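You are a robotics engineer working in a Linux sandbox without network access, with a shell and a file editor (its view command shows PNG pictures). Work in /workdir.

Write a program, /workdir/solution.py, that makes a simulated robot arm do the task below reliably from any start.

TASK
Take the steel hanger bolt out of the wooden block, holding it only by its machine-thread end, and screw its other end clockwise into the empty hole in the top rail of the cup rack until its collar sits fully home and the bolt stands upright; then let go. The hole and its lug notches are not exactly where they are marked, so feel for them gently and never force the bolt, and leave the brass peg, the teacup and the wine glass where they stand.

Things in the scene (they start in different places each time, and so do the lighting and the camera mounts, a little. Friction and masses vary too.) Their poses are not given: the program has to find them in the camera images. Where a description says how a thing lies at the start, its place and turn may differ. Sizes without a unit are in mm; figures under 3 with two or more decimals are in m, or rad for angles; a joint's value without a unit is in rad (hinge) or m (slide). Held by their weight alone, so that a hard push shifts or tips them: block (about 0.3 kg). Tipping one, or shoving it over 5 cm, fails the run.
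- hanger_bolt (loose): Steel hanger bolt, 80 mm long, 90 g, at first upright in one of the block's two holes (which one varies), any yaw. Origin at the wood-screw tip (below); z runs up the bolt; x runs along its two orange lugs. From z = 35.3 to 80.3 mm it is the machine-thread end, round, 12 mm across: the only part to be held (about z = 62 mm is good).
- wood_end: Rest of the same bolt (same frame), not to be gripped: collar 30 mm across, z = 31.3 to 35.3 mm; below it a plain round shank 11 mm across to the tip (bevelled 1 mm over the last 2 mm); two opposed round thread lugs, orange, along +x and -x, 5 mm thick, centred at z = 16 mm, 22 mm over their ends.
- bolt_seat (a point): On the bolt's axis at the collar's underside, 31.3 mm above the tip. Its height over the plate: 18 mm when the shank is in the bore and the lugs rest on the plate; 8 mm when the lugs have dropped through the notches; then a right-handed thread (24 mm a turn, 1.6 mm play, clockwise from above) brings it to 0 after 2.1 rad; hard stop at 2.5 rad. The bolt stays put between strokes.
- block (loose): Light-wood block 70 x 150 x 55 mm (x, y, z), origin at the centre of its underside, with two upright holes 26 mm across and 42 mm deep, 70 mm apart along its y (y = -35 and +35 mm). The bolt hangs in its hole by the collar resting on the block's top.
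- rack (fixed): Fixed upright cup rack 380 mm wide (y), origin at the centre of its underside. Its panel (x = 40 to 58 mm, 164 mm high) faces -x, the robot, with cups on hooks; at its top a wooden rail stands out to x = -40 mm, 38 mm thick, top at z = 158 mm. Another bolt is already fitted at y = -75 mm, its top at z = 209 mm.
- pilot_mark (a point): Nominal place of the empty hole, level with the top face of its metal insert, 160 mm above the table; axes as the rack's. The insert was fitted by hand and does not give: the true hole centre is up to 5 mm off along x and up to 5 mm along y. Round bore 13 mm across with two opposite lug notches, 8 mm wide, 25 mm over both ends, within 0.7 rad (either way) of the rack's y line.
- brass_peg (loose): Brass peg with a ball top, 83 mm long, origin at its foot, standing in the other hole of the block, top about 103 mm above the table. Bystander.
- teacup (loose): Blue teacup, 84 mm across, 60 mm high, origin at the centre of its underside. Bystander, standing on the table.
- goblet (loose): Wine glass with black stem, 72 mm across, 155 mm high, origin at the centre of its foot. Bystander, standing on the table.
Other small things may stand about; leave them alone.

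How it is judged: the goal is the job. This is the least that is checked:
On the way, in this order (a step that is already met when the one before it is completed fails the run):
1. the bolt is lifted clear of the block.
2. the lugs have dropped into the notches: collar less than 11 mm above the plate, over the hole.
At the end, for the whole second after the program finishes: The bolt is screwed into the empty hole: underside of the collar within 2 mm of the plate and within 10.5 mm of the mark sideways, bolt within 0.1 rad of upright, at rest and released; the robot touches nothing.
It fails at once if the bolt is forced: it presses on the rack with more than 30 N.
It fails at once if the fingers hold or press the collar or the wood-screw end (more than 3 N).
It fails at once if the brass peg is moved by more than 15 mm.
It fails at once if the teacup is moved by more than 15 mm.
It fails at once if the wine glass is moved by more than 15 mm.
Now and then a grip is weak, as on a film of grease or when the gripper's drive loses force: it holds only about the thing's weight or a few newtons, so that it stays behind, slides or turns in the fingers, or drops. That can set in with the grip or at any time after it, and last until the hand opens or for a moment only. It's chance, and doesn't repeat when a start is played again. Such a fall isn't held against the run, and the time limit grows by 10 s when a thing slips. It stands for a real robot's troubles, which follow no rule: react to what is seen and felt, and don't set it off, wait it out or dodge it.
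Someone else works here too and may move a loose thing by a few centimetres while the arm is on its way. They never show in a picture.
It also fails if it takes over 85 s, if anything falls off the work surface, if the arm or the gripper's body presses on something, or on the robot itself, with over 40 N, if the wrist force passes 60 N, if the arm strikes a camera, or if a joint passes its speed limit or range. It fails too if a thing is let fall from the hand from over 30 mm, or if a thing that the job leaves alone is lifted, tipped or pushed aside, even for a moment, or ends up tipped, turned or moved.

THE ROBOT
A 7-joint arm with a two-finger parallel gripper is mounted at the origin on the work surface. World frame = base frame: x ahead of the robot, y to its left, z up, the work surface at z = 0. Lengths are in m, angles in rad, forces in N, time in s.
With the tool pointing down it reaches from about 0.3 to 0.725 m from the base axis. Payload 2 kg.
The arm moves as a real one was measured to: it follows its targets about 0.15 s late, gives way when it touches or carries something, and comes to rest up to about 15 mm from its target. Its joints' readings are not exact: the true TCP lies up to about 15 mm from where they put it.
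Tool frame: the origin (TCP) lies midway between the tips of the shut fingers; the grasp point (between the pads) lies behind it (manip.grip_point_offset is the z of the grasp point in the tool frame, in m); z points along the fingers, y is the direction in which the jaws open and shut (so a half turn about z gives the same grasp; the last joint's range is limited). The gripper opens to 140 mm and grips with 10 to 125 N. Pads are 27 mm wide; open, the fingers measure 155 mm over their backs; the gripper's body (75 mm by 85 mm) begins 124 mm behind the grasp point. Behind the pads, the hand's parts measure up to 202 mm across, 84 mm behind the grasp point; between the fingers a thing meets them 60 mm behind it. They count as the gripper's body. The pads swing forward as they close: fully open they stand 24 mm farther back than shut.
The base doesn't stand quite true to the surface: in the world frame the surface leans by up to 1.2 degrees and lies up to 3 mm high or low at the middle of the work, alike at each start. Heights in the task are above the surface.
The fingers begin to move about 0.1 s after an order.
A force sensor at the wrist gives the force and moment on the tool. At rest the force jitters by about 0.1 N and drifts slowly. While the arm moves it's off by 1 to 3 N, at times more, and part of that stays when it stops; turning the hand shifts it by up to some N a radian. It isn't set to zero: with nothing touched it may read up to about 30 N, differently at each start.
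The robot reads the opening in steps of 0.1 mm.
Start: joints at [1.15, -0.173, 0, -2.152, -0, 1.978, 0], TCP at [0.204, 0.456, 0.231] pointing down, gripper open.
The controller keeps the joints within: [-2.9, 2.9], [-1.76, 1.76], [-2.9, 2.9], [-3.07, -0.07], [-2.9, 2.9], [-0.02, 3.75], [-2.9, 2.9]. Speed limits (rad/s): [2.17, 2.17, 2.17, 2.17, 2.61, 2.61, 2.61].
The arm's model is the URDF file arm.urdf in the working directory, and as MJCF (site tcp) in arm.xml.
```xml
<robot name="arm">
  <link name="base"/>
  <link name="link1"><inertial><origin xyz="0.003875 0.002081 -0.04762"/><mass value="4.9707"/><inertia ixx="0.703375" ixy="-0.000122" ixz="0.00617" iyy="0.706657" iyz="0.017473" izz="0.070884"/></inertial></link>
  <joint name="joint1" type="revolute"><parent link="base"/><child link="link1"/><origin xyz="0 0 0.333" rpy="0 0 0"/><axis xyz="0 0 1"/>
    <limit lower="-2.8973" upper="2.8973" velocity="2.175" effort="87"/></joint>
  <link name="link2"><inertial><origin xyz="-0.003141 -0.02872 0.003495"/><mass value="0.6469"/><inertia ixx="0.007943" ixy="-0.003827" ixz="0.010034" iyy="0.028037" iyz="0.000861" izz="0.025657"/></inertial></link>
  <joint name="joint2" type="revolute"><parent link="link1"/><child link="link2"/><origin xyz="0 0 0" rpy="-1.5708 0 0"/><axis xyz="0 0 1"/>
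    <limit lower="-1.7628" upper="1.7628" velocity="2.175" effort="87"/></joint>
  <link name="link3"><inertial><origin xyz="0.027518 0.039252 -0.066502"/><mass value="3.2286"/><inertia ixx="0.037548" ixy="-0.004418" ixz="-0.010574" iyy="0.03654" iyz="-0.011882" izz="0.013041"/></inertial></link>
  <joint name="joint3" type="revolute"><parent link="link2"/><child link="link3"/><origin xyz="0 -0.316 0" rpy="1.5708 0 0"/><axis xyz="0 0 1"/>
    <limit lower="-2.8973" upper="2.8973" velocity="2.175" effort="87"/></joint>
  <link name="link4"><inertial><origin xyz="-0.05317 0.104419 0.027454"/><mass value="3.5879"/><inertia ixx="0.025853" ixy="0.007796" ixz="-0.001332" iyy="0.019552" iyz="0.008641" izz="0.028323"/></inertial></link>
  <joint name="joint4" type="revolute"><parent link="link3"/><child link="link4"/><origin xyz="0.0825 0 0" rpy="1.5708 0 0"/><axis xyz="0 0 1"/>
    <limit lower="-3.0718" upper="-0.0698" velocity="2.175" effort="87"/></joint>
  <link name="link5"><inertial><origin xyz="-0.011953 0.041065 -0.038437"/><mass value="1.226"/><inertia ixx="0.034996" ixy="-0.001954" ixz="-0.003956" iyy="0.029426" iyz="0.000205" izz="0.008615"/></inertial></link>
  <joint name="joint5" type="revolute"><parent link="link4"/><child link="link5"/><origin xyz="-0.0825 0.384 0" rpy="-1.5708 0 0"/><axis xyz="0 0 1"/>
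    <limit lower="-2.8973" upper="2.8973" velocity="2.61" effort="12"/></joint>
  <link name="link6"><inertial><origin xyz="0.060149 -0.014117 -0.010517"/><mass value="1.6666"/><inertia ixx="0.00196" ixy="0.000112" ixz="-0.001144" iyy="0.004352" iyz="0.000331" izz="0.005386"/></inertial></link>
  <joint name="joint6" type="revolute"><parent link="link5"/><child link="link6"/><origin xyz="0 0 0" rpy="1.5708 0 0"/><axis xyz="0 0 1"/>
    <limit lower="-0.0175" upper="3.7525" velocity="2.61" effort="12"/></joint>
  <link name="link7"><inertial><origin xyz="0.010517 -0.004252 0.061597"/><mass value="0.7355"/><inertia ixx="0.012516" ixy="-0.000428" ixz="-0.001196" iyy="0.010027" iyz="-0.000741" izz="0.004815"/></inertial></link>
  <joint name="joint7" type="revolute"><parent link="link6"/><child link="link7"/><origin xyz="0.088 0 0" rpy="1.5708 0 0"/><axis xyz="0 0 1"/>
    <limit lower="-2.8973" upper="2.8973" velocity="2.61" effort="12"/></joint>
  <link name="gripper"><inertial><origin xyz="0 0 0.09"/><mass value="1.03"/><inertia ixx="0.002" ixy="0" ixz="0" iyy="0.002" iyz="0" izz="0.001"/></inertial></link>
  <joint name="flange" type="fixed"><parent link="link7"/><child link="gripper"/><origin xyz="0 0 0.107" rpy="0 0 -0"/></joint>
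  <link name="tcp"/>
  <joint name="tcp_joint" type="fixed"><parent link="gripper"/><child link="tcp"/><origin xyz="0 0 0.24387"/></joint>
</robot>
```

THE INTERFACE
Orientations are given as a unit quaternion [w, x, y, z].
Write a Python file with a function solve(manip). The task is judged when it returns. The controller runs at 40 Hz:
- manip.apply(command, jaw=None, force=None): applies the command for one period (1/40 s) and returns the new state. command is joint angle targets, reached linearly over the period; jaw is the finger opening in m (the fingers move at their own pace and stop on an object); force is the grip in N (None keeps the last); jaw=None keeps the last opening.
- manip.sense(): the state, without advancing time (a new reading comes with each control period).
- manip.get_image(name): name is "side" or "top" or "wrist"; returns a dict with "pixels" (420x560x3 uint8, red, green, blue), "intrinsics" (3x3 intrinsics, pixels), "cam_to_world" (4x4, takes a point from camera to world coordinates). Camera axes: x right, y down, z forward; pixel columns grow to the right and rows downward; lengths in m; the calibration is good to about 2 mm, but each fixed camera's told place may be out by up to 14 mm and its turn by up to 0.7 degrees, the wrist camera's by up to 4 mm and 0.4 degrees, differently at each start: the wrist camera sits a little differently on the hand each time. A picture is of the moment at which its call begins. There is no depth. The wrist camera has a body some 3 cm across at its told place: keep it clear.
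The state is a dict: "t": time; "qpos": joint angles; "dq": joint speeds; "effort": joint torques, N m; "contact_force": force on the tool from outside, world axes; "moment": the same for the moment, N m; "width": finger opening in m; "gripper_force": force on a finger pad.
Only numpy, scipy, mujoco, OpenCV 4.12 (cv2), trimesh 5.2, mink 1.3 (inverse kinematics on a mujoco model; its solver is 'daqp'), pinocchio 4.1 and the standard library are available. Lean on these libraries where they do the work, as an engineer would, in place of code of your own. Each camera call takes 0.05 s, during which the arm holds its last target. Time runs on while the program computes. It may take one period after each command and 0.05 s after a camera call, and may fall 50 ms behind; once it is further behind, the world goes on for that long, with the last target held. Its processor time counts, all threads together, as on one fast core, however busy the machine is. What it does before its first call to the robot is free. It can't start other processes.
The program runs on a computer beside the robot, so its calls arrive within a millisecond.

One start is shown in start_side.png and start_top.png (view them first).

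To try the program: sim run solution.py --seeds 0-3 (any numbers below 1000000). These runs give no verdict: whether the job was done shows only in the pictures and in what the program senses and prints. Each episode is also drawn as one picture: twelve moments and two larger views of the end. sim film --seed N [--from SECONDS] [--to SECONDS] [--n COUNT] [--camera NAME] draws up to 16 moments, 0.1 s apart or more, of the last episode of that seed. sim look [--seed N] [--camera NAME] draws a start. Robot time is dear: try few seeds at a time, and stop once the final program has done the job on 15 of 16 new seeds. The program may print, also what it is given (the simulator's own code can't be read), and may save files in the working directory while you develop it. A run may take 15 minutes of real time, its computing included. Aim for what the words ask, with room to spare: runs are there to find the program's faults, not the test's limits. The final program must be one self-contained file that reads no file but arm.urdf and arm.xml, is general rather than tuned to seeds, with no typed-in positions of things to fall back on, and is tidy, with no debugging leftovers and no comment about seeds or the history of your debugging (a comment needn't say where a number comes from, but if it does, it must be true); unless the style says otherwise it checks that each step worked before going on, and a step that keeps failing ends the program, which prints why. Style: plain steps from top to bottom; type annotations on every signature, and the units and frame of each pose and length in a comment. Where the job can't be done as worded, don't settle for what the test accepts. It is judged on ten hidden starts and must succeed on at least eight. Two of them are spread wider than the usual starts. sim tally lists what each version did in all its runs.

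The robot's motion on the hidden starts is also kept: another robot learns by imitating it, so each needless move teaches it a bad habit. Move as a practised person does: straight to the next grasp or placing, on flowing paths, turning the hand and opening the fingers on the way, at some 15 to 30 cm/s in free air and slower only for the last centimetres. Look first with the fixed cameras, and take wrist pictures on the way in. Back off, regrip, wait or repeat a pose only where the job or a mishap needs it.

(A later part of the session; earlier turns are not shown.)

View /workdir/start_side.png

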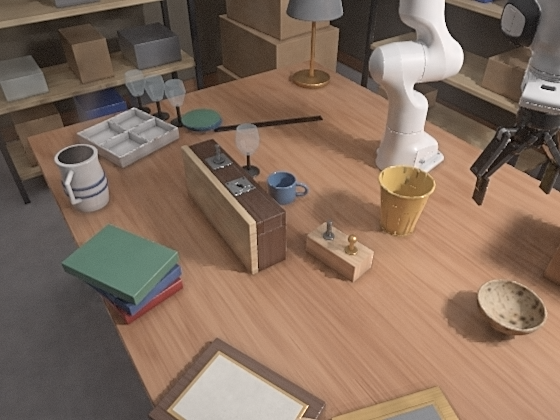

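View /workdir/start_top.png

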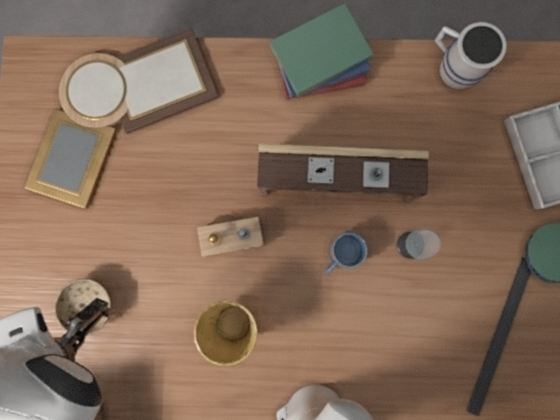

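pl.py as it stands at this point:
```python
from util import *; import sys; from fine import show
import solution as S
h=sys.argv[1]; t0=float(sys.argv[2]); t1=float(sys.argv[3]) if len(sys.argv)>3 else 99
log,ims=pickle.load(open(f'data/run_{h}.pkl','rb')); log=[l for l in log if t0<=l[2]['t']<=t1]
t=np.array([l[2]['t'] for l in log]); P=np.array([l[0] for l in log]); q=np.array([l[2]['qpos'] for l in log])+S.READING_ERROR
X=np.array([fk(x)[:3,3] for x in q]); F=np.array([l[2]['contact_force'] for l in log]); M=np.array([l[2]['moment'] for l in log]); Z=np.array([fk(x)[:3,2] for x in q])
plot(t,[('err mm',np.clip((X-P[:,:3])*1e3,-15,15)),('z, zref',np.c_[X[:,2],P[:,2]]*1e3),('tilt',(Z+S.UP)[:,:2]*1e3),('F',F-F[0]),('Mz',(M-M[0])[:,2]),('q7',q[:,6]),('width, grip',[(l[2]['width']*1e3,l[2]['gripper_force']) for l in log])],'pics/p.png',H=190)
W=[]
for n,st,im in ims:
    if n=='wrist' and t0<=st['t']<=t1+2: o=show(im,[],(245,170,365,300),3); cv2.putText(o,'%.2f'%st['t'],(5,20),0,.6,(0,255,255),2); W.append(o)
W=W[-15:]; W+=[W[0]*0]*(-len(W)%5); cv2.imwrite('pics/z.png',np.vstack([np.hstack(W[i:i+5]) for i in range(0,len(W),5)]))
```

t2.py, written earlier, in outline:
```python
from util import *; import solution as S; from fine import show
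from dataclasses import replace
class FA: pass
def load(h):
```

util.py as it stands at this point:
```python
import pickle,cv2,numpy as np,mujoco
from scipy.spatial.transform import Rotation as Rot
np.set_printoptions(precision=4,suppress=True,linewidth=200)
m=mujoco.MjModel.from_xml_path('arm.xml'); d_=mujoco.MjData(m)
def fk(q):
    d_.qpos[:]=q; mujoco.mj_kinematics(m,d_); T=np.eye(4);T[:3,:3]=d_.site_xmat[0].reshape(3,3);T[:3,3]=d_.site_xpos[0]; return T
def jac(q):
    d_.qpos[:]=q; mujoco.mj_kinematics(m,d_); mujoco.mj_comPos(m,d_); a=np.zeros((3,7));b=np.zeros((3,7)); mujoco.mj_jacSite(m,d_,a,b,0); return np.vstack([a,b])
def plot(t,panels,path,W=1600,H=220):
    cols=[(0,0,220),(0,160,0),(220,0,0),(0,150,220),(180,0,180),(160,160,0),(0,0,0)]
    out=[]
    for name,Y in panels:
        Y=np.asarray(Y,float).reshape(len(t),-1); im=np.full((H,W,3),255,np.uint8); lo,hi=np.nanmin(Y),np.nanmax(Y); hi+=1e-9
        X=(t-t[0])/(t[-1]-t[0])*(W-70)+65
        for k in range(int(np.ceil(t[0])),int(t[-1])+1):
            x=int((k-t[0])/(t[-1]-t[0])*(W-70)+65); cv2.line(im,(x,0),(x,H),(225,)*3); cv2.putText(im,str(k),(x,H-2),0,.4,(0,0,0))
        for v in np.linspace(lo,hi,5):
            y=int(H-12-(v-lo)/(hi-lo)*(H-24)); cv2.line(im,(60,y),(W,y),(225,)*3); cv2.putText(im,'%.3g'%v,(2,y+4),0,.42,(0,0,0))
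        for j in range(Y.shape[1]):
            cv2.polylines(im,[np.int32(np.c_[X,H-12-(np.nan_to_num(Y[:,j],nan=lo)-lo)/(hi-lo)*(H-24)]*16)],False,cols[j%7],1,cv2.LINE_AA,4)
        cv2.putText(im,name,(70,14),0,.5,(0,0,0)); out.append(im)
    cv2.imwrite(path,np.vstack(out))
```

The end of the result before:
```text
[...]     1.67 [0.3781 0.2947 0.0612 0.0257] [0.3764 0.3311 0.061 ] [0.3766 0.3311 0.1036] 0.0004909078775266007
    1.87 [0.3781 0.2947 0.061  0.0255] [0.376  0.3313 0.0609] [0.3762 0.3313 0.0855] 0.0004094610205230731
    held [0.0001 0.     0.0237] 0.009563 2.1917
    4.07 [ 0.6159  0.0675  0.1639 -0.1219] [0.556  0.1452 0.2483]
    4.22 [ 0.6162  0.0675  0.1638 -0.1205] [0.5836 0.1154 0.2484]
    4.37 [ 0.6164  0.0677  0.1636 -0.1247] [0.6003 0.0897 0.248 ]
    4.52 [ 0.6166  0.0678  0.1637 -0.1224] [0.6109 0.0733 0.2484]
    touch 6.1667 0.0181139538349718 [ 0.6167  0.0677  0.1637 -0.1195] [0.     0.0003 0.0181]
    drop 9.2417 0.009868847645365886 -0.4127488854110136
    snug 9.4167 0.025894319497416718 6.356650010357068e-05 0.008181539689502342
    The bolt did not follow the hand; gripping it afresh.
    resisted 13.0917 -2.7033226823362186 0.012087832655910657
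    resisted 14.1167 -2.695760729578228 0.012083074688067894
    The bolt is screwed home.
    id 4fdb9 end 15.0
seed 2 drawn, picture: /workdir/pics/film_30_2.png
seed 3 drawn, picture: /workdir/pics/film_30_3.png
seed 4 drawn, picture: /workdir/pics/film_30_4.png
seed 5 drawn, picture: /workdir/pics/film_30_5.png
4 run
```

```bash
cd /workdir; python pl.py 4fdb9 5.5; cp pics/p.png pics/p1.png; ls -t data | head -5; cat > t3.py <<'E'
from t2 import *
O=[]
for h,g in (('afc61',[0.4362,0.3807,0.061,2.9253]),('85ecf',[0.5028,0.3075,0.0597,3.1456])):
    mount,V,_=load(h); g=np.array(g)
    for t,v,st in V[2:5]:
        rough,score=S.search(v,S.BLOCK_SKETCH,[(0.05, 0.09), (0.025, 0.065)],g[:3],.08,g[3]+np.arange(-.48,.5,.12),.004)
        b,f=S.fit_face(v,S.BLOCK_HALF,rough,(8,4,2,2)); print(t,rough,score,b,f,S.fit_face(v,S.BLOCK_HALF,g,(8,4,2,2)))
        O.append(show({'pixels':v.pixels},v.project(S.rectangle(*S.BLOCK_HALF)[:,0]@S.level(b[3]).T+b[:3]),(200,140,400,380),3))
cv2.imwrite('pics/z.png',np.vstack([np.hstack(O[:3]),np.hstack(O[3:])]))
E
python t3.py
```

View /workdir/pics/p1.png

View /workdir/pics/z.png

```text
run_4fdb9.pkl
run_afc61.pkl
run_85ecf.pkl
run_bf930.pkl
run_8a969.pkl
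1.025 [0.4362 0.3807 0.061  2.9253] 0.6797114610671997 [0.4353 0.3801 0.062  2.9253] 1.0 (array([0.4353, 0.3801, 0.062 , 2.9253]), 1.0)
1.225 [0.4362 0.3807 0.061  2.9253] 0.38965684175491333 [0.4362 0.3807 0.061  2.9253] 0.8727272727272727 (array([0.4362, 0.3807, 0.061 , 2.9253]), 0.8727272727272727)
1.425 [0.4322 0.3811 0.061  3.0453] 0.4363338053226471 [0.4303 0.3829 0.0588 3.0449] 0.32727272727272727 (array([0.4366, 0.3811, 0.0611, 2.9256]), 0.8272727272727273)
1.45 [0.5028 0.3075 0.0597 3.1456] 0.6704885959625244 [0.5027 0.3075 0.0597 3.1456] 0.9590909090909091 (array([0.5027, 0.3075, 0.0597, 3.1456]), 0.9590909090909091)
1.65 [0.4832 0.3017 0.06   3.6256] 0.37777966260910034 [0.4819 0.2997 0.0659 3.6456] 0.19545454545454546 (array([0.5033, 0.3078, 0.0596, 3.1451]), 0.8545454545454545)
1.85 [0.4988 0.307  0.0598 3.2656] 0.4633590579032898 [0.4967 0.3079 0.0592 3.2667] 0.2772727272727273 (array([0.5039, 0.308 , 0.0596, 3.1423]), 0.8045454545454546)
```

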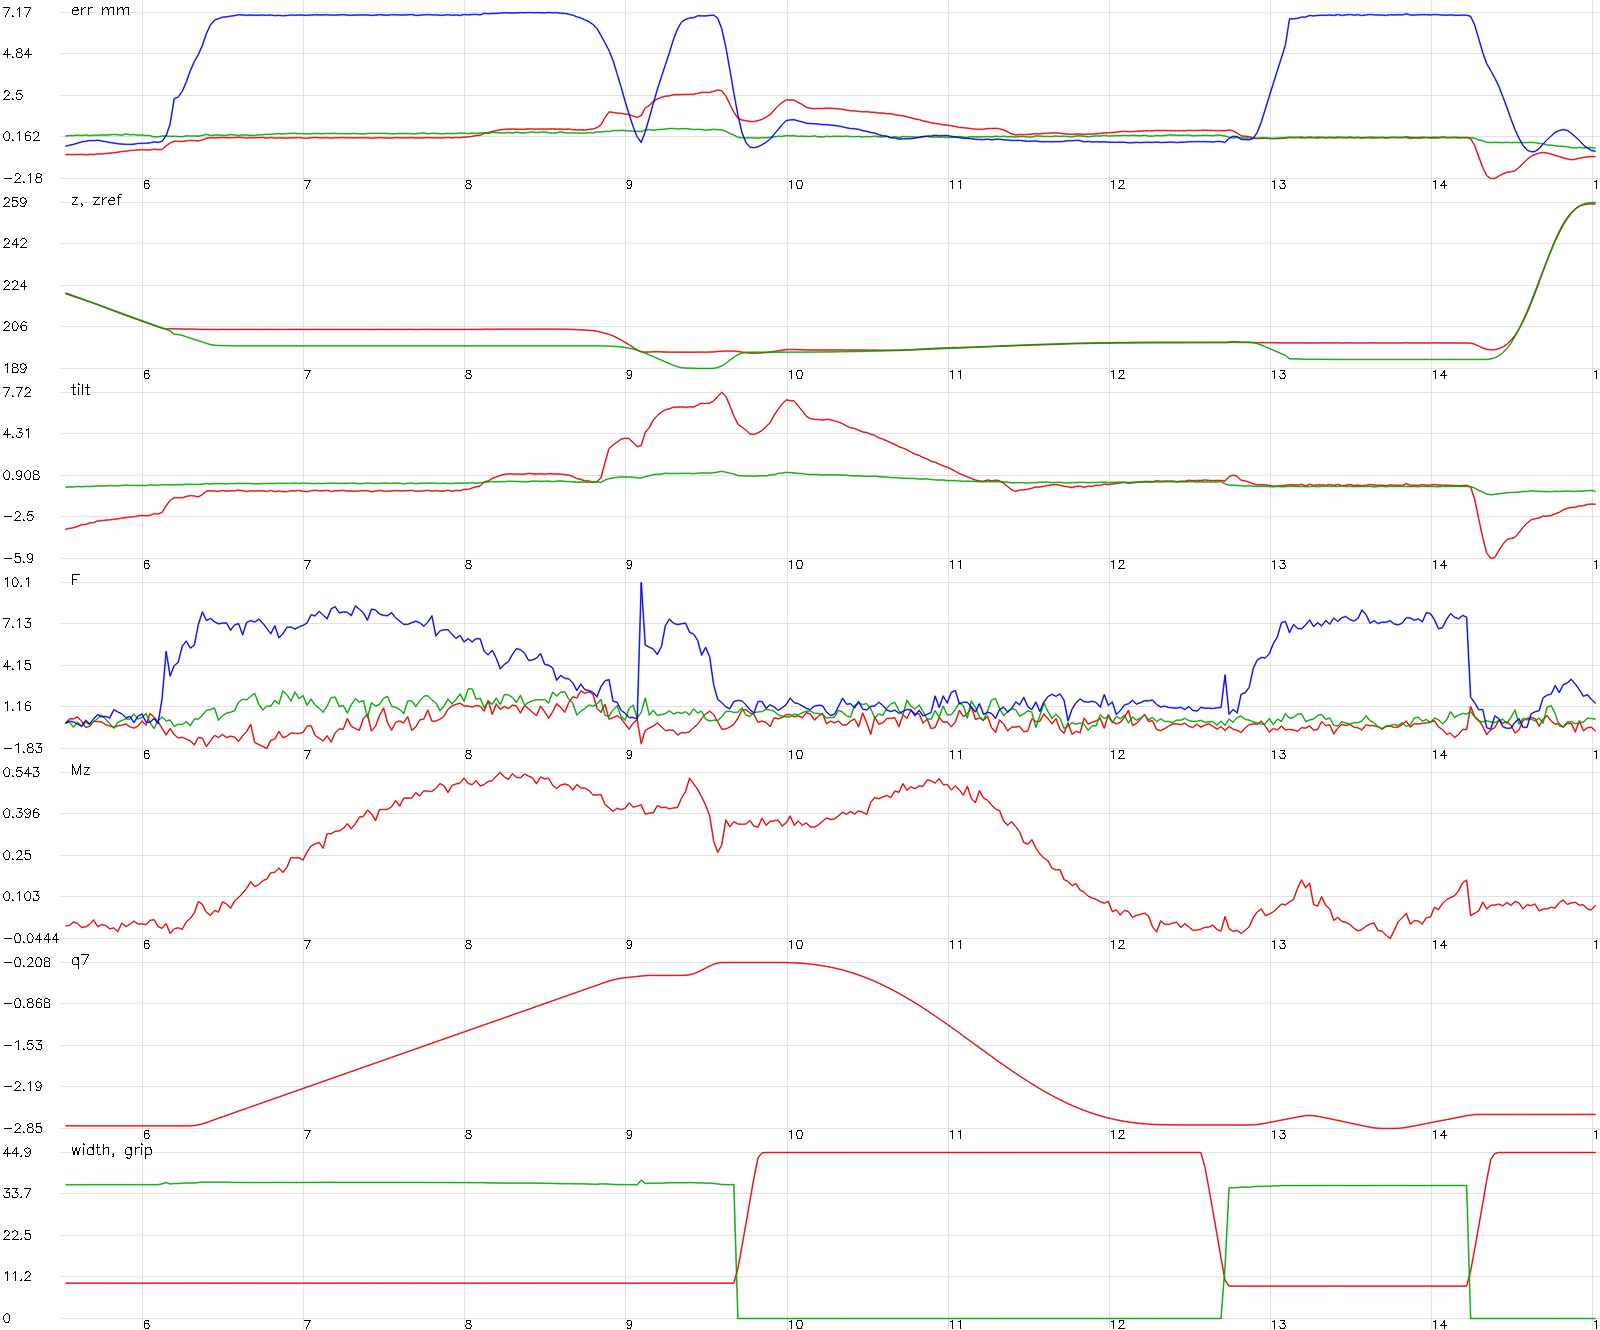

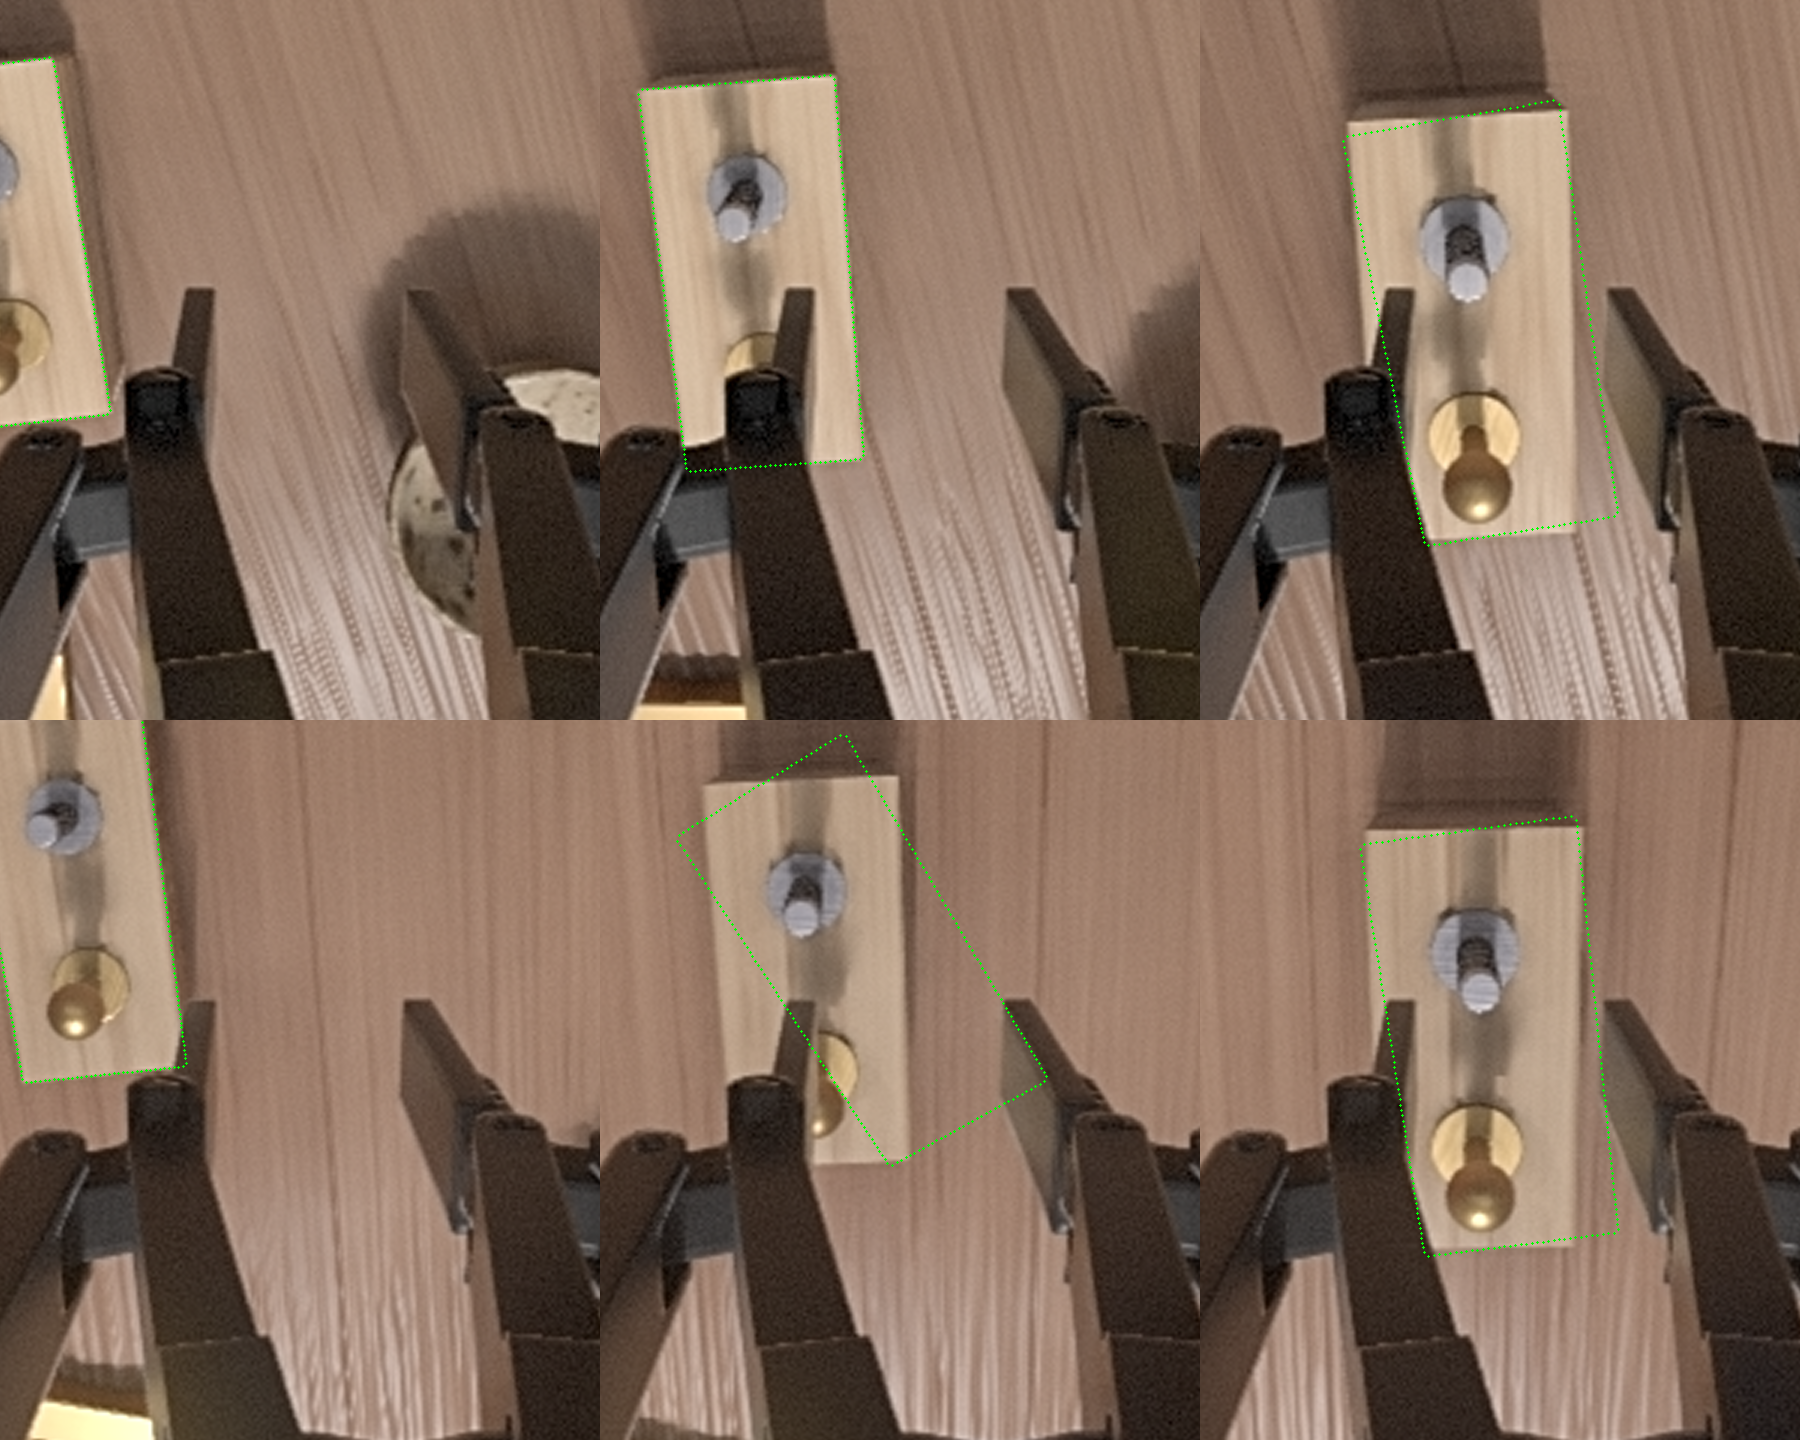

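```bash
cd /workdir; cat > t4.py <<'E'
from util import *
P=[];n=420
for h,t0 in (('8a969',6),('bf930',6.5),('4fdb9',5.5)):
    log,_=pickle.load(open(f'data/run_{h}.pkl','rb')); log=[l for l in log if l[2]['t']>t0][:n]; log+=[log[-1]]*(n-len(log))
    M=np.array([l[2]['moment'][2] for l in log]); E=np.array([l[2]['effort'][6] for l in log]); v=np.array([l[2]['dq'][6] for l in log])
    P+=[(h+' Mz, effort7, dq7/3',np.c_[M-M[0],np.clip(E,-.1,1),np.clip(v/3,-.1,1)])]
plot(np.arange(n)/40,P,'pics/p.png',H=400)
E
python t4.py
```

View /workdir/pics/p.png

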